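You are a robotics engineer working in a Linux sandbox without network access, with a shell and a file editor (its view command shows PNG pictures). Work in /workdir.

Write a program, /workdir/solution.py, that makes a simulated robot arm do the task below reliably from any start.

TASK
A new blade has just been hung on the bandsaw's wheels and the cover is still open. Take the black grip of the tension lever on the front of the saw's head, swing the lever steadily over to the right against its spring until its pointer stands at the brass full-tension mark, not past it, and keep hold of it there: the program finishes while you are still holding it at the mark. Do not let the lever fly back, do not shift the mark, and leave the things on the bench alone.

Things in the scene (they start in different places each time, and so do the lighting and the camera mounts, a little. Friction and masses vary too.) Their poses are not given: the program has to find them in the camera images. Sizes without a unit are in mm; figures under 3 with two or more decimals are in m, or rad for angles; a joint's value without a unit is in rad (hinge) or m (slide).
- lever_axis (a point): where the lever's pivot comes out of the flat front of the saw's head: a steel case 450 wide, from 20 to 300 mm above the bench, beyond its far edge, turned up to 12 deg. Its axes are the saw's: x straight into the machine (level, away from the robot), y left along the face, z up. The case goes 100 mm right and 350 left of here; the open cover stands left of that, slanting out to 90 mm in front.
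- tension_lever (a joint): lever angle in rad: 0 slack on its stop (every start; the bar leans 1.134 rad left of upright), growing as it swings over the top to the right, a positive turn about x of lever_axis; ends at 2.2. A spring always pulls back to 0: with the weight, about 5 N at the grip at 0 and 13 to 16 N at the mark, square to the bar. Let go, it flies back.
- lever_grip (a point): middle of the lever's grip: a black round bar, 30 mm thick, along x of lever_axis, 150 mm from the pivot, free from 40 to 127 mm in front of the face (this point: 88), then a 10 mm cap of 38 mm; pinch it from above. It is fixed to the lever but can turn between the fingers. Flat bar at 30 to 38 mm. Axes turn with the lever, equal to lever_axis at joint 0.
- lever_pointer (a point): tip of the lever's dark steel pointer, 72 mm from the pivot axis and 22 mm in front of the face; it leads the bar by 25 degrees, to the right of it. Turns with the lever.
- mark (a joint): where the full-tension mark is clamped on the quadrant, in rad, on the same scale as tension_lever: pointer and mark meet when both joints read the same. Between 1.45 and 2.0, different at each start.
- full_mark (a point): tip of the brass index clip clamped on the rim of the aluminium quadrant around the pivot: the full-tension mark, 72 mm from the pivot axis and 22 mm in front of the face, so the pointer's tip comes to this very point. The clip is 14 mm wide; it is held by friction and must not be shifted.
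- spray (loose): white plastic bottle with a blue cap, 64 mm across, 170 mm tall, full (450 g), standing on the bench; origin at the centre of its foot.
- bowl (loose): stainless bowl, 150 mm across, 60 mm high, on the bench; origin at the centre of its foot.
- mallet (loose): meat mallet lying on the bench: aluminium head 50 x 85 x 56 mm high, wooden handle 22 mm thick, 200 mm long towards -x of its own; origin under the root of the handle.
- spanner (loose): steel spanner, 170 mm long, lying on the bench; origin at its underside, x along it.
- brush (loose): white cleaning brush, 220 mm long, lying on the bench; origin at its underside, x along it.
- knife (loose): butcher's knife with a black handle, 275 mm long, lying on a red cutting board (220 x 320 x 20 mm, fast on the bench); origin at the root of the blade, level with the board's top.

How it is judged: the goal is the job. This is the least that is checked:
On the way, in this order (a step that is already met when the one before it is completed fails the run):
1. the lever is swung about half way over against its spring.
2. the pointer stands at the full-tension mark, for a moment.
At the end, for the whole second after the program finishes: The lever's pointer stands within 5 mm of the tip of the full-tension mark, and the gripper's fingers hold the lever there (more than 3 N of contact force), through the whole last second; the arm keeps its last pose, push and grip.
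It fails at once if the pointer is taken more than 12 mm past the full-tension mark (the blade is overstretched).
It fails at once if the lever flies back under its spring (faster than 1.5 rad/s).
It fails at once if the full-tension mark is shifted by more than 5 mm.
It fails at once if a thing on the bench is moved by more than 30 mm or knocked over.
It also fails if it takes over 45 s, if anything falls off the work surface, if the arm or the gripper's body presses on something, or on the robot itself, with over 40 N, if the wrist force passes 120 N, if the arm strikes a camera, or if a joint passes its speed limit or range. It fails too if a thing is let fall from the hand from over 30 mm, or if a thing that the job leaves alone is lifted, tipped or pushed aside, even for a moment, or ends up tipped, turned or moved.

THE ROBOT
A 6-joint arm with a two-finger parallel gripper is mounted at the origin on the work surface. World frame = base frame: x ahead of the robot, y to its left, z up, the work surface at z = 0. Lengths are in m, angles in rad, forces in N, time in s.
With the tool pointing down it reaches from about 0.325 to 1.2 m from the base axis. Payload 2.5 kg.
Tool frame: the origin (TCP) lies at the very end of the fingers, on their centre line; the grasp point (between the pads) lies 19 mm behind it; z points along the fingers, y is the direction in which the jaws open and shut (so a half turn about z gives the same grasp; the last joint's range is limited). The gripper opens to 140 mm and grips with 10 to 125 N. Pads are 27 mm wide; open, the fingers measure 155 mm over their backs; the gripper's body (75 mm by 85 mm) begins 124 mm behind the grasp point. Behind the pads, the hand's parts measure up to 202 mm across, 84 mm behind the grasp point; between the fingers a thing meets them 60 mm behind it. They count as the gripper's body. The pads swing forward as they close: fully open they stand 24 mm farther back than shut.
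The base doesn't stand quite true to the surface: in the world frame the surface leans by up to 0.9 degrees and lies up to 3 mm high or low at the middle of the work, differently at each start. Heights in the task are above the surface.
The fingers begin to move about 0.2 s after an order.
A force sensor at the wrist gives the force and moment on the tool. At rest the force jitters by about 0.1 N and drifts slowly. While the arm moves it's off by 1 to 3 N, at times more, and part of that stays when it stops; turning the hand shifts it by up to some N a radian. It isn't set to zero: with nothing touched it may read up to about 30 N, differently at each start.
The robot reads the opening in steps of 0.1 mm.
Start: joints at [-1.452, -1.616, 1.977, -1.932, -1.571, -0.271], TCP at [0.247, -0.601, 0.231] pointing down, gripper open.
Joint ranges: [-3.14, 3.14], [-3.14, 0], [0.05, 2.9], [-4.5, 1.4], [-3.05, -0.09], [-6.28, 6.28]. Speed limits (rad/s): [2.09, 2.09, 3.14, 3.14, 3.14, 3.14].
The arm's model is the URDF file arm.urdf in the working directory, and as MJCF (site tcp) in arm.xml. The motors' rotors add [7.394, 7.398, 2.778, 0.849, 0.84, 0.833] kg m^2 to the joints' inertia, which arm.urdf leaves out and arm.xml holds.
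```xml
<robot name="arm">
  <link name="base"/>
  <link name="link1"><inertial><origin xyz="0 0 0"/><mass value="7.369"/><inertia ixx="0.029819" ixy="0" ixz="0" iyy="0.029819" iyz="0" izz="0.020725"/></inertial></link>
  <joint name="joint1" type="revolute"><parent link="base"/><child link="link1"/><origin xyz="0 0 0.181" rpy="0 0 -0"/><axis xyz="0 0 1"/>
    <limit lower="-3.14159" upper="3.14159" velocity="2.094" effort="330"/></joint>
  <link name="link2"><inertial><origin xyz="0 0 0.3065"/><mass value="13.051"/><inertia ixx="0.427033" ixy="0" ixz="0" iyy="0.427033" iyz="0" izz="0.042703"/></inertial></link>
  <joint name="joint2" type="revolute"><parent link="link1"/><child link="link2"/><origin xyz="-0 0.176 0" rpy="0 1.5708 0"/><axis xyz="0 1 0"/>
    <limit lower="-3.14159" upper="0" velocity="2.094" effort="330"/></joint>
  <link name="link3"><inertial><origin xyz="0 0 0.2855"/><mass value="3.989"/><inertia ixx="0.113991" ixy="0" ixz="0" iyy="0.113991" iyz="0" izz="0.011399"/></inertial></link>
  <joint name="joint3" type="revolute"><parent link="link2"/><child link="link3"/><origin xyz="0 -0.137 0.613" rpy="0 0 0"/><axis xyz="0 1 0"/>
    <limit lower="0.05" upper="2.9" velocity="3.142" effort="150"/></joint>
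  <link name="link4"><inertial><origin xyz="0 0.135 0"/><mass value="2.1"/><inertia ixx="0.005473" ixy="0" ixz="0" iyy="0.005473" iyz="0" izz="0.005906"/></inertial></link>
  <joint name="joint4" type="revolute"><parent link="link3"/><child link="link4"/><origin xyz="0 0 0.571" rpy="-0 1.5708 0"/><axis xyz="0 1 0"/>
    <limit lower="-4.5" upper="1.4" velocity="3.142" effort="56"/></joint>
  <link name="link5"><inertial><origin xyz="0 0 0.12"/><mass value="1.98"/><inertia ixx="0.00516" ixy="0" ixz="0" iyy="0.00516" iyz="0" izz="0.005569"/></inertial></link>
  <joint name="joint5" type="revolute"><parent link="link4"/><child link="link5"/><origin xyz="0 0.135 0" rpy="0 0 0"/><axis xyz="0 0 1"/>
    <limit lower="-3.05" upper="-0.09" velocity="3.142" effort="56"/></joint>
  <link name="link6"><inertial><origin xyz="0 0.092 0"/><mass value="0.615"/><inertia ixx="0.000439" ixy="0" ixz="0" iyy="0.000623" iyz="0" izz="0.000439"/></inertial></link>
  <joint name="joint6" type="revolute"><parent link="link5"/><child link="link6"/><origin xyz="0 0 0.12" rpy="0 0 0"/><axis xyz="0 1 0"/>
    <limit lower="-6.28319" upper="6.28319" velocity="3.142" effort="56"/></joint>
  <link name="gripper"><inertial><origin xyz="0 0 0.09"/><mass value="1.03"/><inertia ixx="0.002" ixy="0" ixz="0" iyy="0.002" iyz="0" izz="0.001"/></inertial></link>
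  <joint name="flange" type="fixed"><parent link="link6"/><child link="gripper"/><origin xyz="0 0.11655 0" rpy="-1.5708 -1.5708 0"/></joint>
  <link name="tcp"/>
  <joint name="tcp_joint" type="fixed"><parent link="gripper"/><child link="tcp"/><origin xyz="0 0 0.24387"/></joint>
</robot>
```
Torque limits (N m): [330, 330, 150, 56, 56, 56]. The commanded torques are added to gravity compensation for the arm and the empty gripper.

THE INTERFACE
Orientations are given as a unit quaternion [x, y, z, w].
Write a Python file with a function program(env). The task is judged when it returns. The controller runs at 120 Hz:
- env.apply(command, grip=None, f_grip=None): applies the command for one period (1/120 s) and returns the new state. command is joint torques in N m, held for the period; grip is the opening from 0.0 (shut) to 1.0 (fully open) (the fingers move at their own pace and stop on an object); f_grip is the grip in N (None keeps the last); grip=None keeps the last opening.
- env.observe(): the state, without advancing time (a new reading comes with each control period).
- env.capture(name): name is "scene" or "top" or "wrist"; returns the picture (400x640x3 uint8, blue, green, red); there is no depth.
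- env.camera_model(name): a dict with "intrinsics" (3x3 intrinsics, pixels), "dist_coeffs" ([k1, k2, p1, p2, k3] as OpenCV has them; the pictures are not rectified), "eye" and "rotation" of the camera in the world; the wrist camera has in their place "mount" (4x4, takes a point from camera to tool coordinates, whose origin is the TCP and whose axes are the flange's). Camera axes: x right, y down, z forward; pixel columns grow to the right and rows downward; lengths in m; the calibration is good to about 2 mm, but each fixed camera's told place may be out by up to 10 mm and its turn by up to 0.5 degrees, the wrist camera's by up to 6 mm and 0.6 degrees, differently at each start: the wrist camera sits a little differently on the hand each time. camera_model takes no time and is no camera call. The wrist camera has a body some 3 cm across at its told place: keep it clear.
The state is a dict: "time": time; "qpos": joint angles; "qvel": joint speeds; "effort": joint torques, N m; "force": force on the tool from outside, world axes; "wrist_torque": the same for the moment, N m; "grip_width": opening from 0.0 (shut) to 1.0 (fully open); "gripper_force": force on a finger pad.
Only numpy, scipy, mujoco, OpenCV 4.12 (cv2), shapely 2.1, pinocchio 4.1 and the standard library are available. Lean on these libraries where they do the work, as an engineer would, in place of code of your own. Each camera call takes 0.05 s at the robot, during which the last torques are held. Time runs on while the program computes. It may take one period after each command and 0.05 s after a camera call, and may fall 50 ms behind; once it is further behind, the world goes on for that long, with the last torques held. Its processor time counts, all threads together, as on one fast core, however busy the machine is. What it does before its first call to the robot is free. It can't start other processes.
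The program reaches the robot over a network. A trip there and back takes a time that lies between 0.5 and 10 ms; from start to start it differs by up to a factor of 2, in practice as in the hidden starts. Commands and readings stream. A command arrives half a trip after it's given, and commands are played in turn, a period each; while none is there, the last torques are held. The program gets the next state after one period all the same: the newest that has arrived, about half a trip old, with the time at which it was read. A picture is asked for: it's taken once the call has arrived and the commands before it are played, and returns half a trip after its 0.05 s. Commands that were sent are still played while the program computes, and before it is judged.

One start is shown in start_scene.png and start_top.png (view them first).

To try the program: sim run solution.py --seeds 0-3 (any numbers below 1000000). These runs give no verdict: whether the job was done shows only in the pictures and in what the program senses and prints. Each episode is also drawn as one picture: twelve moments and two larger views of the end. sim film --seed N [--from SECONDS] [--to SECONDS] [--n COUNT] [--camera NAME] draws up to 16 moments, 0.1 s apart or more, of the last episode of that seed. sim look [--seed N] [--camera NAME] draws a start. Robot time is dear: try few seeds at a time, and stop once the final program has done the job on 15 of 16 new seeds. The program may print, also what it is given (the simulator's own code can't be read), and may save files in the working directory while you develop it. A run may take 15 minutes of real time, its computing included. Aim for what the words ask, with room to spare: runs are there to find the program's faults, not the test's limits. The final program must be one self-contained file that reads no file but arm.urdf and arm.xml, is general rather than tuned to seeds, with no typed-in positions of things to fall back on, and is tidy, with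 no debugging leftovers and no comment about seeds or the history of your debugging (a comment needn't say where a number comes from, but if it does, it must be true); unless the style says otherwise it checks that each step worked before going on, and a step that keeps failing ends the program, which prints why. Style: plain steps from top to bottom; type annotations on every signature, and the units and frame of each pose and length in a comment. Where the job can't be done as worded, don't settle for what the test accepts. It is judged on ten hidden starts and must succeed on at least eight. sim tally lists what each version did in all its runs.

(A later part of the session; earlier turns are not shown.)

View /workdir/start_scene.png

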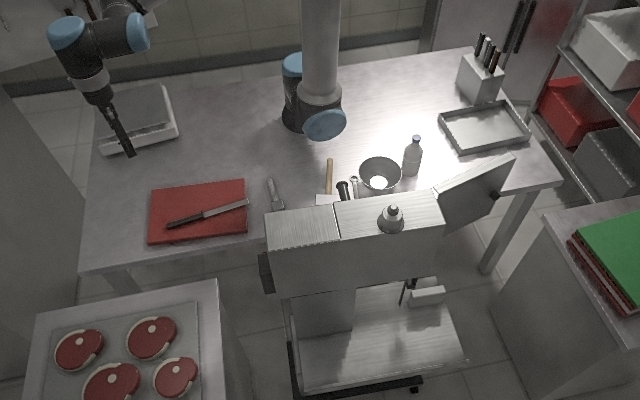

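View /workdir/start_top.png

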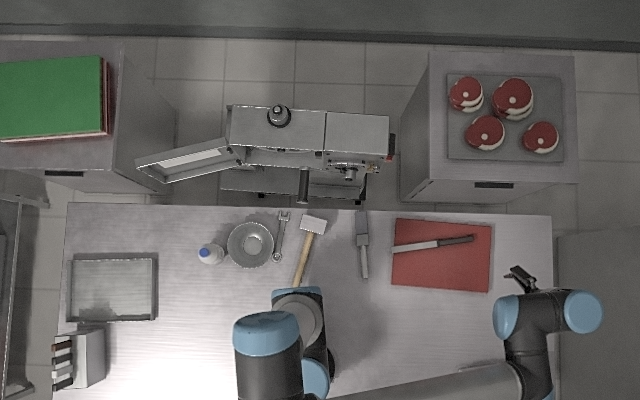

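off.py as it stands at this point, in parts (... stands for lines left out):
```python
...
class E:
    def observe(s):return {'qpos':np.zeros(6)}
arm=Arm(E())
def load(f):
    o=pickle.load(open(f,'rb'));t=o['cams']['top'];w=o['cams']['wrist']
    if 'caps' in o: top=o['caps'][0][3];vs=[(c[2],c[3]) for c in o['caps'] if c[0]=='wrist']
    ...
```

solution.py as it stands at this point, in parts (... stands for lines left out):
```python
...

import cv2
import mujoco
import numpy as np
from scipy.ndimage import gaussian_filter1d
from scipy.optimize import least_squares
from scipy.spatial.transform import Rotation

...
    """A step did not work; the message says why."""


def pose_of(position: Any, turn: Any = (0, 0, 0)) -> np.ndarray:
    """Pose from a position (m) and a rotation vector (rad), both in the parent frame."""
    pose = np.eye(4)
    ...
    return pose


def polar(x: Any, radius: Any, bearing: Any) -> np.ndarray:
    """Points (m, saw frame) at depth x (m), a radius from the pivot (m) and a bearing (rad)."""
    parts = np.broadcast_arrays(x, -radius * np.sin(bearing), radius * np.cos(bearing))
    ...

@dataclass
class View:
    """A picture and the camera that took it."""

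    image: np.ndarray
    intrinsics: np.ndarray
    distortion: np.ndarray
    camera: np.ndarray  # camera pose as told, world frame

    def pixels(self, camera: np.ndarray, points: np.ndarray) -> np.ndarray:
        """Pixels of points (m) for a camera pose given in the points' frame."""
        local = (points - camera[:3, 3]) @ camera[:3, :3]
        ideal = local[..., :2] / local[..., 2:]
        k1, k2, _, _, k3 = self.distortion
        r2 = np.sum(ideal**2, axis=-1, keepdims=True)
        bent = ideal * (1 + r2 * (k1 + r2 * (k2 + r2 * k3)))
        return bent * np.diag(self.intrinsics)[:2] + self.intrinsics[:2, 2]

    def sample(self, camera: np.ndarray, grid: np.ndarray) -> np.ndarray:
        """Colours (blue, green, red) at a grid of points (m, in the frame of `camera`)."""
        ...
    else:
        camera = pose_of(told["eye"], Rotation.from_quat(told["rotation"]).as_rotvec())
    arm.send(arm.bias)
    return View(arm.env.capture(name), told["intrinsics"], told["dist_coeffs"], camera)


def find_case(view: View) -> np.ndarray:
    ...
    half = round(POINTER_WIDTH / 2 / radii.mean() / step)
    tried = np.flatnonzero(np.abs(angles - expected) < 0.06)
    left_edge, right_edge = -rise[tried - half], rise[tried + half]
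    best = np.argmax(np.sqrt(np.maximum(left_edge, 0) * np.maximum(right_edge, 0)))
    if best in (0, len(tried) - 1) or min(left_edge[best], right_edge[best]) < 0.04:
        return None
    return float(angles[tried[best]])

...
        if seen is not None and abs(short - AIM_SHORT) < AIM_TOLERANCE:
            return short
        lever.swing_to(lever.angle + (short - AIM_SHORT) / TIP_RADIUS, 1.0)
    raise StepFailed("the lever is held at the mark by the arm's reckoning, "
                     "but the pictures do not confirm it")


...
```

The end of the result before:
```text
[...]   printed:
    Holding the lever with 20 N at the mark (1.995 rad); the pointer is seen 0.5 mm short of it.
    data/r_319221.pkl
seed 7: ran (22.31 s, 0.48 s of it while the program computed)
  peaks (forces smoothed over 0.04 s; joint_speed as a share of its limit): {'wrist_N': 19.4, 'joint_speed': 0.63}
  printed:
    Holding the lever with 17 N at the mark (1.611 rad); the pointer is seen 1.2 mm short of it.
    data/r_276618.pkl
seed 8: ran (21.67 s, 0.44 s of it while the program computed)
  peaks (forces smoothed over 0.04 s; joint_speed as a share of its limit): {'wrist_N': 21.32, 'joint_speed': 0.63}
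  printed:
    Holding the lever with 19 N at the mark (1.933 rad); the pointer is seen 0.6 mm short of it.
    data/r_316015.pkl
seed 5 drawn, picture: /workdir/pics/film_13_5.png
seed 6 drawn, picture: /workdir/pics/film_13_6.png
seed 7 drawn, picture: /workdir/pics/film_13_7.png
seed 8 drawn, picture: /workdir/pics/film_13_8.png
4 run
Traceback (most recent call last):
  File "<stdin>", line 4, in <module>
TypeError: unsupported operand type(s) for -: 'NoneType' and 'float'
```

```bash
cd /workdir; cat > pt.py <<'E'
from off import *
import sys
rows=[]
for f in sys.argv[1:]:
    o,top,V=load(f);s=Saw(find_case(top),np.eye(4));G=[]
    for v in V[:3]:G.append(sight_face(s,v));s=fit_saw(s,G)
    m=find_mark(s,V[1]);print(f,[len(g.points) for g in G],np.array([find_mark(s,v) for v in V[:3]]),vec(s.pose),vec(s.mount_error))
    row=[]
    for k,v in enumerate(V[3:]):
        e=m-.056 if k==0 else m-.007
        angles=e+.002*np.arange(-100,101);radii=np.linspace(.053,.061,9)
        sh=np.log(cv2.cvtColor(dial_colours(s,v,TIP_X,radii,angles),cv2.COLOR_BGR2GRAY).mean(0)+10);rise=gaussian_filter1d(sh,8,order=1)*20
        p=find_pointer(s,v,e);i,j=40+rise[40:90].argmin(),110+rise[110:160].argmax()
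        print('   ',None if p is None else round((p-m)*72,2),'edges',round((angles[i]-m)*57,1),round((angles[j]-m)*57,1),rise[[i,j]])
        if k in(0,len(V)-4):
            b=m+SLACK_BEARING+POINTER_LEAD;u,w=np.mgrid[.095:.035:-.0002,-.03:.03:.0002]
            a=v.sample(s.camera(v),polar(-.022,u,b)+polar(0,w,b+np.pi/2));a=np.clip(a*130/np.median(a),0,255).astype(np.uint8);a[::6,150]=(0,255,0)
            pts=np.c_[150+(angles-m)*57*5,280-(sh-sh.min())*60].astype(np.int32);cv2.polylines(a,[pts],False,(0,0,255));row.append(a)
    rows.append(np.hstack((row*2)[:2]))
rows+=[rows[0]*0]*(len(rows)%2)
cv2.imwrite('c.png',np.vstack([np.hstack(rows[i:i+2]) for i in range(0,len(rows),2)]))
E
python3 pt.py data/r_308564.pkl data/r_337742.pkl $(grep -o 'data/r_.*pkl' out.txt)
```

View /workdir/c.png

View /workdir/pics/film_13_6.png

```text
data/r_308564.pkl [7, 8, 8] [1.5064 1.4993 1.4985] [ 0.5864 -0.0927  0.1286  0.0007 -0.0136  0.03  ] [ 0.0011 -0.0014  0.0018  0.0036  0.0004  0.0022]
    -6.19 edges -9.3 -0.2 [-0.2745  0.3749]
    None edges -5.8 3.4 [-0.0299  0.2618]
data/r_337742.pkl [7, 8, 8] [1.7848 1.7855 1.7854] [ 0.645  -0.0417  0.1314 -0.0055  0.0068 -0.1652] [-0.0005  0.0028 -0.002   0.0015  0.0018  0.0038]
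    -4.75 edges -7.8 0.2 [-0.1396  0.2593]
    -0.94 edges -4.5 2.9 [-0.2611  0.1716]
data/r_311294.pkl [7, 8, 8] [1.4758 1.4723 1.4693] [ 0.6363  0.0095  0.1294  0.0112 -0.0009 -0.0863] [-0.0007  0.002  -0.0019 -0.0025 -0.0014 -0.0036]
    -4.32 edges -7.5 0.7 [-0.2585  0.3199]
    -1.22 edges -5.2 3.4 [-0.2529  0.4372]
    -0.07 edges -4.4 4.3 [-0.2583  0.3677]
data/r_319221.pkl [7, 8, 8] [1.9986 1.9957 2.0083] [ 0.6182 -0.0732  0.131  -0.0022  0.0116 -0.049 ] [-0.0012 -0.0031  0.003   0.0036  0.0006  0.0003]
    -4.75 edges -7.6 0.2 [-0.295  0.267]
    -0.5 edges -4.2 3.4 [-0.1966  0.2651]
data/r_276618.pkl [8, 8, 8] [1.617  1.6104 1.613 ] [ 0.6182  0.0261  0.1329  0.009  -0.009  -0.1045] [ 0.002  -0.0013  0.0008  0.0074 -0.0016  0.0011]
    -5.04 edges -8.2 0.2 [-0.2534  0.2875]
    -1.08 edges -5.4 3.8 [-0.4386  0.4347]
data/r_316015.pkl [7, 8, 8] [1.9227 1.9309 1.9277] [0.6178 0.0437 0.1288 0.0035 0.0068 0.1157] [ 0.0008 -0.0014  0.0018  0.0017 -0.0006 -0.0017]
    -3.74 edges -7.0 1.1 [-0.3534  0.4588]
    -0.79 edges -4.7 3.6 [-0.3308  0.4833]
```

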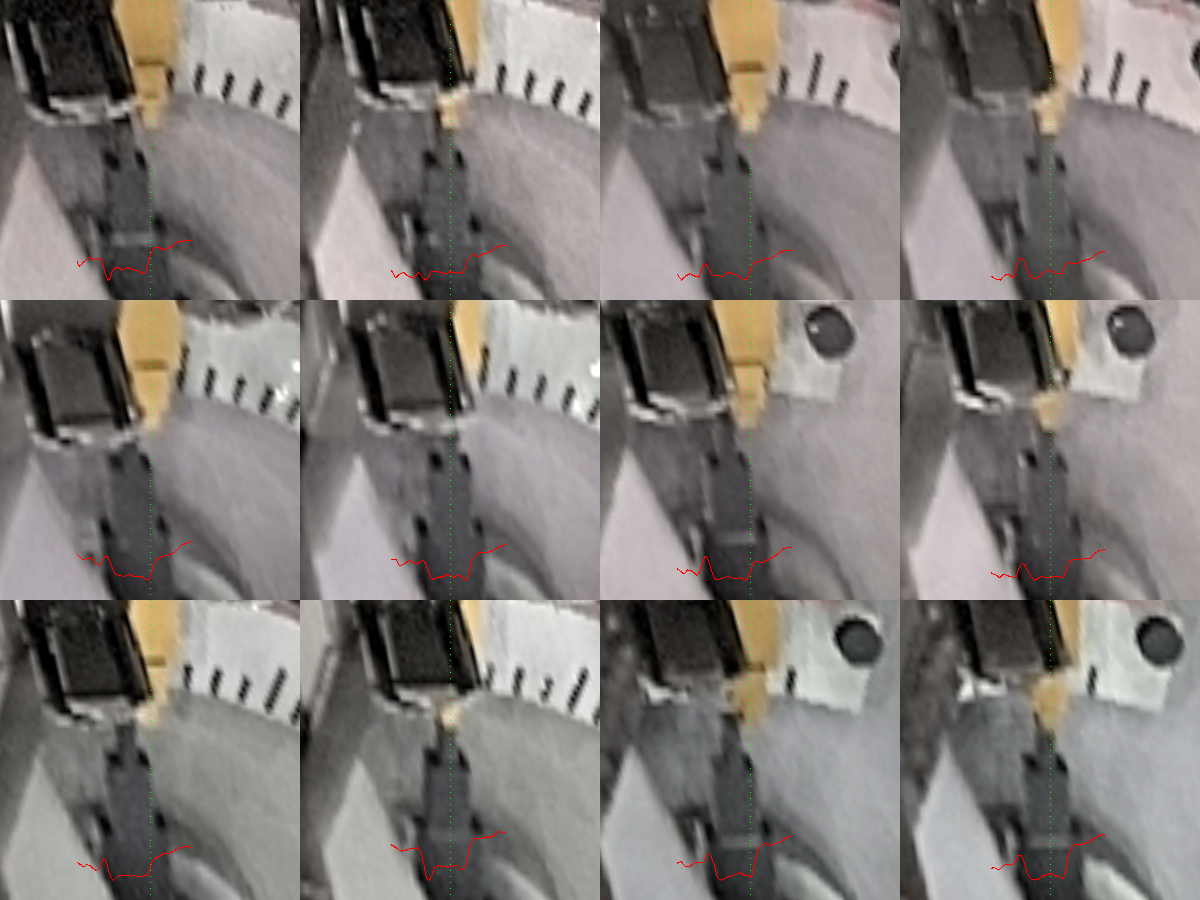

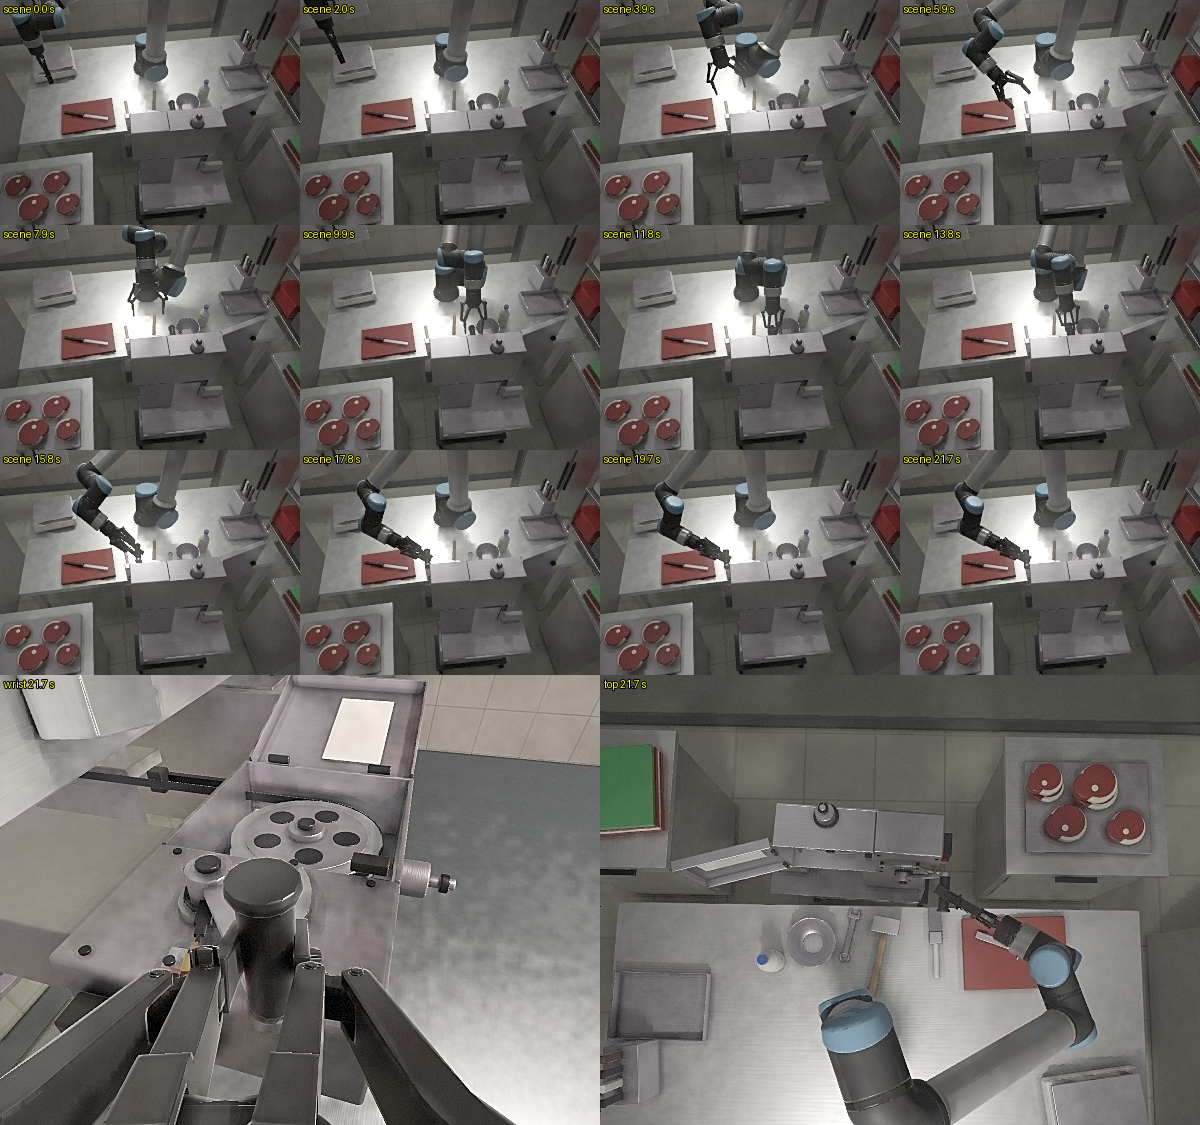

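```bash
cd /workdir; python3 - <<'E'
s=open('solution.py').read()
def rep(a,b):
    global s
    assert s.count(a)==1,a
    s=s.replace(a,b)
rep('''    best = np.argmax(np.sqrt(np.maximum(left_edge, 0) * np.maximum(right_edge, 0)))
    if best in (0, len(tried) - 1) or min(left_edge[best], right_edge[best]) < 0.04:
''','''    best = np.argmax(left_edge + right_edge)
    # Only the right edge has to be clear: the left one can fade into the bar's reflection.
    if best in (0, len(tried) - 1) or right_edge[best] < 0.08:
''')
rep('''    """A picture and the camera that took it."""''','''    """An undistorted picture and the camera that took it."""''')
rep('''    distortion: np.ndarray
''','')
rep('''        local = (points - camera[:3, 3]) @ camera[:3, :3]
        ideal = local[..., :2] / local[..., 2:]
        k1, k2, _, _, k3 = self.distortion
        r2 = np.sum(ideal**2, axis=-1, keepdims=True)
        bent = ideal * (1 + r2 * (k1 + r2 * (k2 + r2 * k3)))
        return bent * np.diag(self.intrinsics)[:2] + self.intrinsics[:2, 2]
''','''        rays = (points - camera[:3, 3]) @ (camera[:3, :3] @ self.intrinsics.T)
        return rays[..., :2] / rays[..., 2:]
''')
rep('''    return View(arm.env.capture(name), told["intrinsics"], told["dist_coeffs"], camera)
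''','''    image, intrinsics = arm.env.capture(name), told["intrinsics"]
    maps = cv2.initUndistortRectifyMap(intrinsics, told["dist_coeffs"], None, intrinsics,
                                       image.shape[1::-1], cv2.CV_32FC1)
    return View(cv2.remap(image, *maps, cv2.INTER_CUBIC), intrinsics, camera)
''')
rep('position: Any, turn: Any =','position: ArrayLike, turn: ArrayLike =')
rep('x: Any, radius: Any, bearing: Any','x: float, radius: float | np.ndarray, bearing: float | np.ndarray')
rep('import numpy as np\n','import numpy as np\nfrom numpy.typing import ArrayLike\n')
rep('''    raise StepFailed("the lever is held at the mark by the arm's reckoning, "
                     "but the pictures do not confirm it")''','''    raise StepFailed("the lever is held, but four pictures did not confirm it is at the mark")''')
open('solution.py','w').write(s)
s=open('off.py').read()
s=s.replace("def load(f):","_V=View\ndef View(im,K,D,c):return _V(cv2.remap(im,*cv2.initUndistortRectifyMap(K,D,None,K,(640,400),cv2.CV_32FC1),cv2.INTER_CUBIC),K,c)\ndef load(f):")
open('off.py','w').write(s)
E
python3 pt.py data/r_308564.pkl data/r_337742.pkl $(grep -o 'data/r_.*pkl' out.txt)
python3 - <<'E'
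from off import *
o,top,V=load('data/r_308564.pkl');t=o['cams']['top']
for f in sorted(glob.glob('tops/*')):print(vec(find_case(View(cv2.imread(f),t['intrinsics'],t['dist_coeffs'],load('data/p_326227.pkl')[1].camera)))[[0,1,5]],end=' ')
E
awk 'length>100{print FILENAME": "FNR}' solution.py; cat solution.py
```

```text
data/r_308564.pkl [7, 8, 8] [1.5061 1.4981 1.4987] [ 0.5872 -0.0926  0.1286  0.0003 -0.0151  0.0306] [ 0.0011 -0.0017  0.0023  0.0017  0.0005  0.0013]
    -6.05 edges -9.3 -0.2 [-0.285  0.389]
    -1.37 edges -5.8 3.4 [-0.0454  0.2747]
data/r_337742.pkl [7, 8, 8] [1.7844 1.7857 1.7852] [ 0.6444 -0.0415  0.1314 -0.0044  0.0067 -0.1654] [-0.0009  0.0024 -0.0023  0.0016  0.0028  0.0046]
    -4.75 edges -7.8 0.2 [-0.1313  0.2514]
    -0.79 edges -4.4 2.9 [-0.2563  0.1657]
data/r_311294.pkl [7, 8, 8] [1.4762 1.4731 1.4695] [ 0.6362  0.0095  0.1296  0.0109 -0.0008 -0.0857] [-0.0007  0.0022 -0.0022 -0.0019 -0.0013 -0.0045]
    -4.32 edges -7.4 0.7 [-0.2502  0.3076]
    -1.08 edges -5.2 3.4 [-0.2431  0.4256]
    -0.07 edges -4.4 4.3 [-0.251   0.3583]
data/r_319221.pkl [7, 8, 8] [1.9993 1.996  2.0089] [ 0.6182 -0.0732  0.1311 -0.0026  0.0115 -0.0481] [-0.0013 -0.0028  0.003   0.0042  0.001  -0.0004]
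    -4.75 edges -7.6 0.1 [-0.2876  0.2591]
    -0.5 edges -4.2 3.4 [-0.1887  0.2561]
data/r_276618.pkl [8, 8, 8] [1.6169 1.6096 1.6136] [ 0.6181  0.0259  0.1326  0.009  -0.0087 -0.1054] [ 0.0021 -0.0013  0.0011  0.0078 -0.0025  0.0019]
    -5.18 edges -8.3 0.1 [-0.2599  0.295 ]
    -1.22 edges -5.5 3.7 [-0.4404  0.4498]
data/r_316015.pkl [7, 8, 8] [1.9247 1.9331 1.9295] [0.618  0.0437 0.1289 0.0026 0.0061 0.1157] [ 0.0009 -0.0017  0.0022  0.0007 -0.0009 -0.0019]
    -3.74 edges -7.1 1.1 [-0.3586  0.4811]
    -0.79 edges -4.7 3.5 [-0.3473  0.5125]
[ 0.6446 -0.1136 -0.0873] [ 0.5873 -0.0609 -0.1745] [ 0.6021  0.0305 -0.1396] [ 0.6486  0.0148 -0.0698] [ 0.6457 -0.0819  0.1396] [ 0.6034  0.0182 -0.1396] [ 0.616  -0.0743 -0.0524] [ 0.6443 -0.1059 -0.0524] [ 0.6039 -0.     -0.1396] [ 0.5885  0.0465 -0.1571] [ 0.595 -0.057  0.   ] [ 0.6435 -0.019  -0.1745] [ 0.6333 -0.0971  0.0698] [ 0.6222 -0.042  -0.1396] [ 0.6021 -0.0585  0.0175] [ 0.6093 -0.1244  0.0175] [ 0.6274 -0.1043  0.1222] [ 0.6471 -0.0934 -0.0698] [ 0.6263  0.0301 -0.1396] [ 0.5693 -0.0479 -0.0524] [ 0.6165 -0.0712  0.0698] [ 0.6418 -0.1277  0.0349] [ 0.5932 -0.0491 -0.0524] [ 0.6234 -0.0455 -0.0873] """Swing the bandsaw's tension lever to the brass mark and hold it there.

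Lengths are in m, angles in rad, forces in N, times in s. A pose is a 4x4 matrix that takes
points from the named thing's frame to the world frame, unless its comment says otherwise.
Saw frame: origin where the pivot leaves the face, x into the machine, y left, z up.
A bearing is an angle about the saw's x axis: 0 upright, positive to the right.
"""
from dataclasses import dataclass
from typing import Any

import cv2
import mujoco
import numpy as np
from numpy.typing import ArrayLike
from scipy.ndimage import gaussian_filter1d
from scipy.optimize import least_squares
from scipy.spatial.transform import Rotation

PERIOD = 1 / 120  # s

# The saw (m, saw frame; bearings and lever angles in rad).
PIVOT_HEIGHT = 0.13  # above the bench; a first guess that the wrist pictures refine
CASE_TOP, CASE_DEPTH = 0.17, 0.11  # z of the case's top, x of its back
CASE_RIGHT, CASE_SEAM, CASE_LEFT = -0.1, 0.085, 0.35  # y of its ends and of the seam between
GRIP_RADIUS, GRIP_X, GRIP_THICKNESS = 0.15, -0.088, 0.03
TIP_RADIUS, TIP_X = 0.072, -0.022  # tips of the pointer and of the mark
QUADRANT_X = -0.0175  # its front, on which the clip sits
POINTER_WIDTH = 0.008  # between 53 and 61 mm from the pivot
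SLACK_BEARING = -1.134  # of the bar at lever angle 0
POINTER_LEAD = np.radians(25)
MARK_RANGE = (1.45, 2.0)
# Dark round heads on the face, measured in wrist pictures: centre x, y, z, radius, height.
STUDS = np.array([
    [-0.0455, 0.0000, 0.0000, 0.0100, 0.004],  # pivot bolt
    [-0.0010, -0.0846, -0.0794, 0.0047, 0.002],  # four screws of the face plate
    [-0.0010, 0.0700, -0.0794, 0.0047, 0.002],
    [-0.0010, -0.0846, 0.1394, 0.0047, 0.002],
    [-0.0010, 0.0700, 0.1394, 0.0047, 0.002],
    [-0.0172, 0.0625, 0.0601, 0.0042, 0.002],  # three screws of the quadrant
    [-0.0172, -0.0362, 0.0788, 0.0042, 0.002],
    [-0.0172, -0.0865, 0.0046, 0.0042, 0.002],
])

# The hand.
FULL_OPENING = 0.14  # m
READY_OPENING = 0.08  # m, on the way down over the grip
HOVER = 0.12  # m above the grip, where the way down begins
PINCH_DEPTH = 0.034  # m from the TCP back to the grip's axis; it rolls 0.01 towards the tips
PINCH_FORCE = 25.0  # N
HAND_TILT = 0.5  # rad by which the hand leans away from the saw, so that its camera sees the face
GIVE_RATE = 0.0012  # m/s per N at which the hand gives way to a force that does no work
FORCE_FILTER = 0.08  # share of each new force reading in the smoothed force

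# Looks at the face: bearing (rad) and radius (m) of the hand, its x (m, saw frame), its lean (rad).
LOOKS = ((0.3, 0.22), (0.85, 0.19), (0.0, 0.21))
LOOK_X, LOOK_TILT = -0.12, 0.58

# Distances of the pointer's tip short of the mark (m).
STOP_SHORT = 0.004  # where the main swing ends
AIM_SHORT, AIM_TOLERANCE = 0.0005, 0.0008  # where the creep after it ends


class StepFailed(Exception):
    """A step did not work; the message says why."""


def pose_of(position: ArrayLike, turn: ArrayLike = (0, 0, 0)) -> np.ndarray:
    """Pose from a position (m) and a rotation vector (rad), both in the parent frame."""
    pose = np.eye(4)
    pose[:3, :3] = Rotation.from_rotvec(turn).as_matrix()
    pose[:3, 3] = position
    return pose


def polar(x: float, radius: float | np.ndarray, bearing: float | np.ndarray) -> np.ndarray:
    """Points (m, saw frame) at depth x (m), a radius from the pivot (m) and a bearing (rad)."""
    parts = np.broadcast_arrays(x, -radius * np.sin(bearing), radius * np.cos(bearing))
    return np.stack(parts, axis=-1)


def hand_pose(pinch: np.ndarray, roll: float, tilt: float) -> np.ndarray:
    """Tool pose (saw frame) whose pinch point is at `pinch` (m, saw frame).

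    The hand comes from the bearing `roll` and leans away from the face by `tilt` (rad),
    with its jaws square to the pivot axis and its camera on the side away from the saw.
    """
    lean = Rotation.from_euler("XYZ", [roll, np.pi - tilt, 0]).as_rotvec()
    return pose_of(pinch, lean) @ pose_of([0, 0, PINCH_DEPTH])


def progress(duration: float) -> np.ndarray:
    """Minimum-jerk progress up to 1, one value for each period of `duration` (s)."""
    share = np.linspace(0, 1, round(duration / PERIOD) + 1)[1:]
    return share**3 * (10 - 15 * share + 6 * share**2)


# ---------------------------------------------------------------- the arm


class Arm:
    """Computed-torque control of the arm along joint and tool paths."""

    KP, KD, KI = 260.0, 30.0, 900.0  # 1/s^2, 1/s, 1/s^3
    PEAK_SPEED = np.array([1.2, 1.2, 1.6, 1.6, 1.6, 2.0])  # rad/s

    def __init__(self, env: Any) -> None:
        self.model = mujoco.MjModel.from_xml_path("arm.xml")
        self.model.opt.gravity[:] = 0  # the robot compensates gravity itself
        self.data = mujoco.MjData(self.model)
        self.env = env
        self.state = env.observe()
        self.target = np.array(self.state["qpos"])  # rad
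        self.target_speed = np.zeros(6)  # rad/s
        self.bias = np.zeros(6)  # N m, the integral term
        self.opening = FULL_OPENING  # m, as ordered

    def tool_pose(self, joints: np.ndarray) -> np.ndarray:
        """Tool pose (world frame) at the given joint angles (rad)."""
        self.data.qpos[:] = joints
        mujoco.mj_kinematics(self.model, self.data)
        pose = np.eye(4)
        pose[:3, :3] = self.data.site_xmat[0].reshape(3, 3)
        pose[:3, 3] = self.data.site_xpos[0]
        return pose

    def joints_for(self, goal: np.ndarray, near: np.ndarray) -> np.ndarray:
        """Joint angles (rad) close to `near` that put the tool at `goal` (world frame)."""
        joints, jacobian = near.copy(), np.zeros((6, 6))
        low, high = self.model.jnt_range.T
        for _ in range(100):
            pose = self.tool_pose(joints)
            turn = Rotation.from_matrix(goal[:3, :3] @ pose[:3, :3].T).as_rotvec()
            error = np.r_[goal[:3, 3] - pose[:3, 3], turn]
            if np.abs(error).max() < 1e-8:
                if np.all((joints > low + 0.05) & (joints < high - 0.05)):
                    return joints
                break
            mujoco.mj_comPos(self.model, self.data)
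            mujoco.mj_jacSite(self.model, self.data, jacobian[:3], jacobian[3:], 0)
            step = np.linalg.solve(jacobian, error)
            joints += step * min(1.0, 0.3 / (np.abs(step).max() + 1e-12))
        raise StepFailed(f"the tool cannot reach {goal[:3, 3].round(3)}")

    def step(self, target: np.ndarray) -> None:
        """One control period towards the next joint angles (rad) of a smooth path."""
        speed = (target - self.target) / PERIOD
        acceleration = np.clip((speed - self.target_speed) / PERIOD, -10, 10)
        self.data.qpos[:], self.data.qvel[:] = self.state["qpos"], speed
        mujoco.mj_forward(self.model, self.data)
        inertia = np.zeros((6, 6))
        mujoco.mj_fullM(self.model, self.data, inertia)
        error = self.target - self.state["qpos"]
        self.bias += self.KI * PERIOD * inertia @ error
        wanted = acceleration + self.KP * error + self.KD * (speed - self.state["qvel"])
        self.send(inertia @ wanted + self.data.qfrc_bias + self.bias)
        self.target, self.target_speed = target, speed

    def send(self, torque: np.ndarray) -> None:
        """Apply joint torques (N m) and the ordered opening for one period."""
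        self.state = self.env.apply(torque, grip=self.opening / FULL_OPENING, f_grip=PINCH_FORCE)

    def hold(self, duration: float) -> np.ndarray:
        """Stand still for `duration` (s); gives the mean wrist force (N, world frame)."""
        forces = []
        for _ in range(round(duration / PERIOD)):
            self.step(self.target)
            forces.append(self.state["force"])
        return np.mean(forces, axis=0)

    def step_to(self, goal: np.ndarray) -> None:
        """One control period towards the next tool pose (world frame) of a smooth path."""
        self.step(self.joints_for(goal, self.target))

    def move_to(self, goal: np.ndarray, near: np.ndarray | None = None) -> None:
        """Move in joint space to a tool pose (world frame), ending near the joints `near` (rad)."""
        start = self.target
        travel = self.joints_for(goal, start if near is None else near) - start
        for share in progress(max(1.0, 1.875 * np.abs(travel / self.PEAK_SPEED).max())):
            self.step(start + travel * share)
        if np.abs(self.target - self.state["qpos"]).max() > 0.02:
            raise StepFailed(f"the arm did not arrive at {goal[:3, 3].round(3)}")

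    def width(self) -> float:
        """Opening between the pads (m)."""
        return self.state["grip_width"] * FULL_OPENING


# ---------------------------------------------------------------- pictures


@dataclass
class View:
    """An undistorted picture and the camera that took it."""

    image: np.ndarray
    intrinsics: np.ndarray
    camera: np.ndarray  # camera pose as told, world frame

    def pixels(self, camera: np.ndarray, points: np.ndarray) -> np.ndarray:
        """Pixels of points (m) for a camera pose given in the points' frame."""
        rays = (points - camera[:3, 3]) @ (camera[:3, :3] @ self.intrinsics.T)
        return rays[..., :2] / rays[..., 2:]

    def sample(self, camera: np.ndarray, grid: np.ndarray) -> np.ndarray:
        """Colours (blue, green, red) at a grid of points (m, in the frame of `camera`)."""
        where = self.pixels(camera, grid).astype(np.float32)
        colours = cv2.remap(self.image, where, None, cv2.INTER_LINEAR,
                            borderMode=cv2.BORDER_REPLICATE)
        return colours.astype(np.float32)


@dataclass
class Sighting:
    """The studs found in one wrist view."""

    view: View
    points: np.ndarray  # m, saw frame
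    pixels: np.ndarray


@dataclass
class Saw:
    """Where the saw stands, and how the wrist camera really sits on the hand."""

    pose: np.ndarray  # saw frame in the world frame
    mount_error: np.ndarray  # the true wrist camera in the frame of the told one

    def camera(self, view: View) -> np.ndarray:
        """True pose (saw frame) of the wrist camera when it took the view."""
        return np.linalg.inv(self.pose) @ view.camera @ self.mount_error


def take_view(arm: Arm, name: str) -> View:
    """Let the arm settle and take a picture; the arm is left on its steady torques."""
    arm.hold(0.4)
    told = arm.env.camera_model(name)
    if name == "wrist":
        camera = arm.tool_pose(arm.state["qpos"]) @ told["mount"]
    else:
        camera = pose_of(told["eye"], Rotation.from_quat(told["rotation"]).as_rotvec())
    arm.send(arm.bias)
    image, intrinsics = arm.env.capture(name), told["intrinsics"]
    maps = cv2.initUndistortRectifyMap(intrinsics, told["dist_coeffs"], None, intrinsics,
                                       image.shape[1::-1], cv2.CV_32FC1)
    return View(cv2.remap(image, *maps, cv2.INTER_CUBIC), intrinsics, camera)


def find_case(view: View) -> np.ndarray:
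    """Rough saw pose (world frame) from the edges of the case's top and the dark grip."""
    cell = 0.003  # m
    ahead, left = np.meshgrid(np.arange(0.25, 1.1, cell), np.arange(-0.6, 0.8, cell), indexing="ij")
    _, grip_y, grip_z = polar(GRIP_X, GRIP_RADIUS, SLACK_BEARING)

    def plan(yaw: float, z: float) -> np.ndarray:
        """Log brightness on the level plane at z (m, saw frame), in a grid turned by yaw."""
        grid = np.stack([ahead, left, np.full_like(ahead, PIVOT_HEIGHT + z)], axis=-1)
        colours = view.sample(pose_of([0, 0, 0], [0, 0, -yaw]) @ view.camera, grid)
        return np.log(cv2.cvtColor(colours, cv2.COLOR_BGR2GRAY) + 10)

    def mean_over(values: np.ndarray, *box: float) -> np.ndarray:
        """Mean over the box x0, x1, y0, y1 (m, saw frame) with the pivot at each cell."""
        i0, i1, j0, j1 = (round(side / cell) for side in box)
        means = cv2.blur(values, (j1 - j0 + 1, i1 - i0 + 1), anchor=(0, 0))
        return np.roll(means, (-i0, -j0), axis=(0, 1))

    found = []
    for yaw in np.radians(np.arange(-14, 15)):
        along, across = (cv2.dilate(np.tanh(np.abs(slope) / 0.06), np.ones((2, 2)))
                         for slope in np.gradient(plan(yaw, CASE_TOP)))
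        score = sum(mean_over(along, x, x, CASE_RIGHT, CASE_LEFT) for x in (0, CASE_DEPTH))
        score += sum(mean_over(across, 0, CASE_DEPTH, y, y)
                     for y in (CASE_RIGHT, CASE_SEAM, CASE_LEFT)) * 2 / 3
        level = plan(yaw, grip_z)
        right_of, grip, left_of = (
            mean_over(level, GRIP_X - 0.04, GRIP_X + 0.04, grip_y + y - half, grip_y + y + half)
            for y, half in ((-0.022, 0.003), (0, 0.009), (0.022, 0.003)))
        score += np.tanh((np.minimum(right_of, left_of) - grip) / 0.3)
        best = score.argmax()
        found.append((score.flat[best], yaw, ahead.flat[best], left.flat[best]))
    score, yaw, x, y = max(found)
    if score < 3.3:
        raise StepFailed(f"the top camera does not show the saw's head (score {score:.1f} of 5)")
    return pose_of([0, 0, 0], [0, 0, yaw]) @ pose_of([x, y, PIVOT_HEIGHT])


def match_stud(view: View, camera: np.ndarray, stud: np.ndarray, reach: float,
               cell: float) -> tuple[np.ndarray, np.ndarray]:
    """Match a stud's outline within `reach` (m) of its place, in steps of `cell` (m).

    `camera` is in the saw frame. Gives the match (-1..1) and the point tried (m, saw frame).
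    """
    centre, radius, height = stud[:3], stud[3], stud[4]
    margin = round((1.7 * radius + height / 2) / cell)
    half = margin + round(reach / cell)
    y, z = np.mgrid[-half:half + 1, -half:half + 1] * cell
    offsets = np.stack([0 * y, y, z], axis=-1)
    grey = cv2.cvtColor(view.sample(camera, centre + offsets), cv2.COLOR_BGR2GRAY)
    shade = np.clip(grey / (np.percentile(grey, 60) + 1), 0.55, 1.0).astype(np.float32)
    # Seen aslant, a head's outline is a disc swept along the line of sight.
    sight = centre - camera[:3, 3]
    sweep = sight[1:] / sight[0] * height / 2
    near = offsets[half - margin:half + margin + 1, half - margin:half + margin + 1, 1:]
    spine = np.clip(near @ sweep / (sweep @ sweep), -1, 1)[..., None] * sweep
    outline = np.clip((np.linalg.norm(near - spine, axis=-1) - radius) / 0.002, -0.5, 0.5)
    match = cv2.matchTemplate(shade, outline.astype(np.float32), cv2.TM_CCOEFF_NORMED)
    return match, centre + offsets[margin:-margin, margin:-margin]


def sight_studs(view: View, camera: np.ndarray, reach: float) -> Sighting:
    """Find the studs within `reach` (m) of where a camera pose (saw frame) puts them."""
    points, pixels = [], []
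    for stud in STUDS:
        match, tried = match_stud(view, camera, stud, reach, 0.0005)
        if match.max() > 0.55:
            points.append(stud[:3])
            pixels.append(view.pixels(camera, tried.reshape(-1, 3)[match.argmax()]))
    if len(points) < 4:
        raise StepFailed(f"a wrist picture shows only {len(points)} of the face's studs")
    return Sighting(view, np.array(points), np.array(pixels))


def fit_saw(saw: Saw, sightings: list[Sighting]) -> Saw:
    """Fit the saw's pose and the camera's mount to the studs sighted, starting from `saw`."""

    def guess(values: np.ndarray) -> Saw:
        """Saw from its position and turn (world frame) and the mount's error (m, rad)."""
        return Saw(pose_of(values[:3], values[3:6]), pose_of(values[6:9], values[9:]))

    def residuals(values: np.ndarray) -> np.ndarray:
        """Pixel errors, then the priors: the saw is nearly level, the mount nearly as told."""
        trial = guess(values)
        errors = [(seen.view.pixels(trial.camera(seen.view), seen.points) - seen.pixels).ravel()
                  for seen in sightings]
        priors = np.r_[values[3:5] / 0.01, values[6:9] / 0.004, values[9:] / 0.006]
        return np.concatenate(errors + [0.3 * priors])

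    turn = Rotation.from_matrix(saw.pose[:3, :3]).as_rotvec()
    fit = least_squares(residuals, np.r_[saw.pose[:3, 3], turn, np.zeros(6)],
                        loss="soft_l1", f_scale=0.4, x_scale="jac", ftol=1e-4)
    miss = np.median(np.linalg.norm(fit.fun[:-8].reshape(-1, 2), axis=1))
    if miss > 1.2:
        raise StepFailed(f"the studs miss the saw's model by {miss:.1f} pixels")
    return guess(fit.x)


def sight_face(saw: Saw, view: View) -> Sighting:
    """Find the studs in a wrist view for which `saw` may be out by some centimetres."""
    matches = [match_stud(view, saw.camera(view), stud, 0.045, 0.0015) for stud in STUDS]
    total = sum(cv2.GaussianBlur(cv2.dilate(match, np.ones((5, 5))), (0, 0), 1)
                for match, _ in matches)
    shift = matches[0][1].reshape(-1, 3)[total.argmax()] - STUDS[0, :3]
    saw = Saw(saw.pose @ pose_of(shift), saw.mount_error)
    saw = fit_saw(saw, [sight_studs(view, saw.camera(view), 0.007)])
    return sight_studs(view, saw.camera(view), 0.004)


def dial_colours(saw: Saw, view: View, x: float, radii: np.ndarray,
                 angles: np.ndarray) -> np.ndarray:
    """Colours at depth x (m, saw frame): a row for each radius (m), a column for each lever
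    angle (rad), taken where the pointer points at that angle."""
    grid = polar(x, radii[:, None], angles + SLACK_BEARING + POINTER_LEAD)
    return view.sample(saw.camera(view), grid)


def find_mark(saw: Saw, view: View) -> float:
    """Lever angle (rad) at which the pointer meets the brass clip.

    Read on the quadrant's front, about which the clip and its reflection lie evenly.
    """
    angles = np.arange(MARK_RANGE[0] - 0.3, MARK_RANGE[1] + 0.3, 0.004)
    radii = np.linspace(0.080, 0.093, 14)  # m, across the clip's body
    blue, green, red = cv2.split(dial_colours(saw, view, QUADRANT_X, radii, angles))
    brass = ((np.minimum(green, red) - blue) / (red + 10)).mean(axis=0)
    brass -= np.median(brass)
    if brass.max() < 0.08:
        raise StepFailed("no brass clip shows on the quadrant")
    return float(np.average(angles, weights=np.clip(brass / brass.max() - 0.4, 0, 0.3)))


def find_pointer(saw: Saw, view: View, expected: float) -> float | None:
    """Lever angle (rad) shown by the dark pointer near `expected` (rad); None if unclear."""
    step = 0.002  # rad
    angles = expected + step * np.arange(-100, 101)
    radii = np.linspace(0.053, 0.061, 9)  # m
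    grey = cv2.cvtColor(dial_colours(saw, view, TIP_X, radii, angles), cv2.COLOR_BGR2GRAY)
    shade = np.log(grey.mean(axis=0) + 10)
    rise = gaussian_filter1d(shade, 8, order=1) * 20  # about the contrast of an edge
    half = round(POINTER_WIDTH / 2 / radii.mean() / step)
    tried = np.flatnonzero(np.abs(angles - expected) < 0.06)
    left_edge, right_edge = -rise[tried - half], rise[tried + half]
    best = np.argmax(left_edge + right_edge)
    # Only the right edge has to be clear: the left one can fade into the bar's reflection.
    if best in (0, len(tried) - 1) or right_edge[best] < 0.08:
        return None
    return float(angles[tried[best]])


# ---------------------------------------------------------------- the lever


class Lever:
    """The lever as the hand works it."""

    def __init__(self, arm: Arm, saw: Saw, mark: float) -> None:
        self.arm = arm
        self.axis = saw.pose.copy()  # saw frame in the world frame
        self.mark = mark  # rad
        self.angle = 0.0  # rad
        self.give = np.zeros(3)  # m: hand off the grip's middle, saw frame rolled with the hand
        self.free_force = np.zeros(3)  # N, world frame: the sensor with nothing touched
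        self.force = np.zeros(3)  # N, saw frame: smoothed force of the lever on the hand

    def hand(self, lift: float = 0.0) -> np.ndarray:
        """Tool pose (world frame) at the lever's angle, or `lift` (m) above that.

        The hand stands upright at the slack end and parallel to the pointer at the mark,
        where its camera sees pointer and mark beside the fingers.
        """
        roll = self.angle / self.mark * (self.mark + SLACK_BEARING + POINTER_LEAD)
        offset = Rotation.from_rotvec([roll, 0, 0]).apply(self.give + [0, 0, lift])
        grip = polar(GRIP_X, GRIP_RADIUS, SLACK_BEARING + self.angle)
        return self.axis @ hand_pose(grip + offset, roll, HAND_TILT)

    def step(self, force_limit: float, lift: float = 0.0) -> None:
        """One period towards the hand's pose; fails above `force_limit` (N) at the wrist."""
        self.arm.step_to(self.hand(lift))
        reading = (self.arm.state["force"] - self.free_force) @ self.axis[:3, :3]
        self.force += FORCE_FILTER * (reading - self.force)
        if np.linalg.norm(self.force) > force_limit:
            raise StepFailed(f"the hand meets {np.linalg.norm(self.force):.0f} N "
                             f"at lever angle {self.angle:.2f}")

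    def is_held(self) -> bool:
        """Whether the fingers press on something as thick as the grip."""
        pressing = self.arm.state["gripper_force"] > 5
        return pressing and abs(self.arm.width() - GRIP_THICKNESS) < 0.005

    def take(self) -> None:
        """Come down over the grip and pinch it, letting the hand centre itself on it."""
        self.arm.opening = READY_OPENING
        self.arm.move_to(self.hand(HOVER))
        self.free_force = self.arm.hold(0.3)
        for share in progress(1.6):
            self.step(15, HOVER * (1 - share))
        self.arm.hold(0.2)
        self.free_force = self.arm.hold(0.2)
        self.arm.opening = 0.0
        for _ in progress(1.5):
            self.axis[:3, 3] += self.axis[:3, 1] * self.force[1] * GIVE_RATE * PERIOD
            self.step(40)
        if not self.is_held():
            raise StepFailed(f"the fingers closed to {self.arm.width():.3f} m, not on the grip")

    def back_off(self) -> None:
        """Open the fingers and rise straight up from the slack lever."""
        self.arm.opening = FULL_OPENING
        self.arm.hold(1.0)
        start = self.arm.tool_pose(self.arm.target)
        rise = self.hand(HOVER)[2, 3] - start[2, 3]  # m
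        for share in progress(1.2):
            self.arm.step_to(pose_of([0, 0, rise * share]) @ start)

    def swing_to(self, angle: float, duration: float) -> None:
        """Swing steadily to a lever angle (rad) in `duration` (s).

        The grip rolls on the pad that pushes it, so the hand gives way in the plane of the
        pads; their place across that plane alone sets the lever's angle.
        """
        start = self.angle
        for share in np.r_[progress(duration), np.ones(round(0.3 / PERIOD))]:
            self.angle = start + (angle - start) * share
            radial = self.force @ polar(0, 1, SLACK_BEARING + self.angle)
            strain = np.array([self.force[0], 0, radial])
            self.give += (strain - np.clip(strain, -1.5, 1.5)) * GIVE_RATE * PERIOD
            self.step(45)
            if not self.is_held() or np.abs(self.give).max() > 0.022:
                raise StepFailed(f"the grip slips in the fingers at lever angle {self.angle:.2f}")


# ---------------------------------------------------------------- the steps


def locate_saw(arm: Arm) -> Saw:
    """Find the saw roughly with the top camera."""
    for _ in range(3):
        try:
            return Saw(find_case(take_view(arm, "top")), np.eye(4))
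        except StepFailed as failure:
            reason = failure
    raise StepFailed(f"three tries to find the saw failed: {reason}")


def look_at_face(arm: Arm, saw: Saw, bearing: float, radius: float) -> Sighting:
    """Sight the face with the hand at a bearing (rad) and a radius (m) from the pivot axis."""
    heading = np.arctan2(saw.pose[1, 3], saw.pose[0, 3])
    posture = np.array([heading - 0.5, -2.1, 2.3, -1.9, -1.3, 2.5])  # rad: elbow up, facing the saw
    for roll in bearing + np.array([0.0, -0.1, -0.2]):
        arm.move_to(saw.pose @ hand_pose(polar(LOOK_X, radius, roll), roll, LOOK_TILT), posture)
        try:
            return sight_face(saw, take_view(arm, "wrist"))
        except StepFailed as failure:
            reason = failure
    raise StepFailed(f"three looks at the saw's face failed: {reason}")


def survey(arm: Arm, saw: Saw) -> tuple[Saw, float]:
    """Measure the saw from three sides; gives it and the mark's lever angle (rad)."""
    sightings = []
    for bearing, radius in LOOKS:
        sightings.append(look_at_face(arm, saw, bearing, radius))
        saw = fit_saw(saw, sightings)
    # The second look is the one most nearly in line with the clip; the first checks it.
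    check, mark = (find_mark(saw, seen.view) for seen in sightings[:2])
    if abs(mark - check) > 0.07 or not MARK_RANGE[0] - 0.05 < mark < MARK_RANGE[1] + 0.05:
        raise StepFailed(f"the mark is unclear: it reads {check:.2f} and {mark:.2f} rad")
    return saw, mark


def take_lever(arm: Arm, rough: Saw) -> tuple[Saw, Lever]:
    """Survey the saw and pinch the lever's grip, starting afresh once if either fails."""
    for _ in range(2):
        lever = None
        try:
            saw, mark = survey(arm, rough)
            lever = Lever(arm, saw, mark)
            lever.take()
            return saw, lever
        except StepFailed as failure:
            reason = failure
            if lever is not None:
                lever.back_off()
    raise StepFailed(f"two tries to take the lever failed: {reason}")


def settle_on_mark(arm: Arm, saw: Saw, lever: Lever) -> float:
    """Creep up to the mark by sight; gives how far the pointer is short of it (m)."""
    for _ in range(4):
        seen = find_pointer(saw, take_view(arm, "wrist"), lever.angle)
        short = (lever.mark - (lever.angle if seen is None else seen)) * TIP_RADIUS
        if seen is not None and abs(short - AIM_SHORT) < AIM_TOLERANCE:
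            return short
        lever.swing_to(lever.angle + (short - AIM_SHORT) / TIP_RADIUS, 1.0)
    raise StepFailed("the lever is held, but four pictures did not confirm it is at the mark")


def program(env: Any) -> None:
    """Tension the blade and finish while holding the lever at the mark."""
    arm = Arm(env)
    try:
        rough = locate_saw(arm)
        arm.move_to(pose_of([0, 0, 0.15]) @ arm.tool_pose(arm.target))  # well above the bench
        saw, lever = take_lever(arm, rough)
        lever.swing_to(lever.mark - STOP_SHORT / TIP_RADIUS, 5.0)
        short = settle_on_mark(arm, saw, lever)
        arm.hold(0.3)
        if not lever.is_held():
            raise StepFailed("the grip is no longer between the fingers")
        print(f"Holding the lever with {np.linalg.norm(lever.force):.0f} N at the mark "
              f"({lever.mark:.3f} rad); the pointer is seen {short * 1000:.1f} mm short of it.")
    except StepFailed as failure:
        arm.hold(0.5)
        print(f"Stopped: {failure}.")
```

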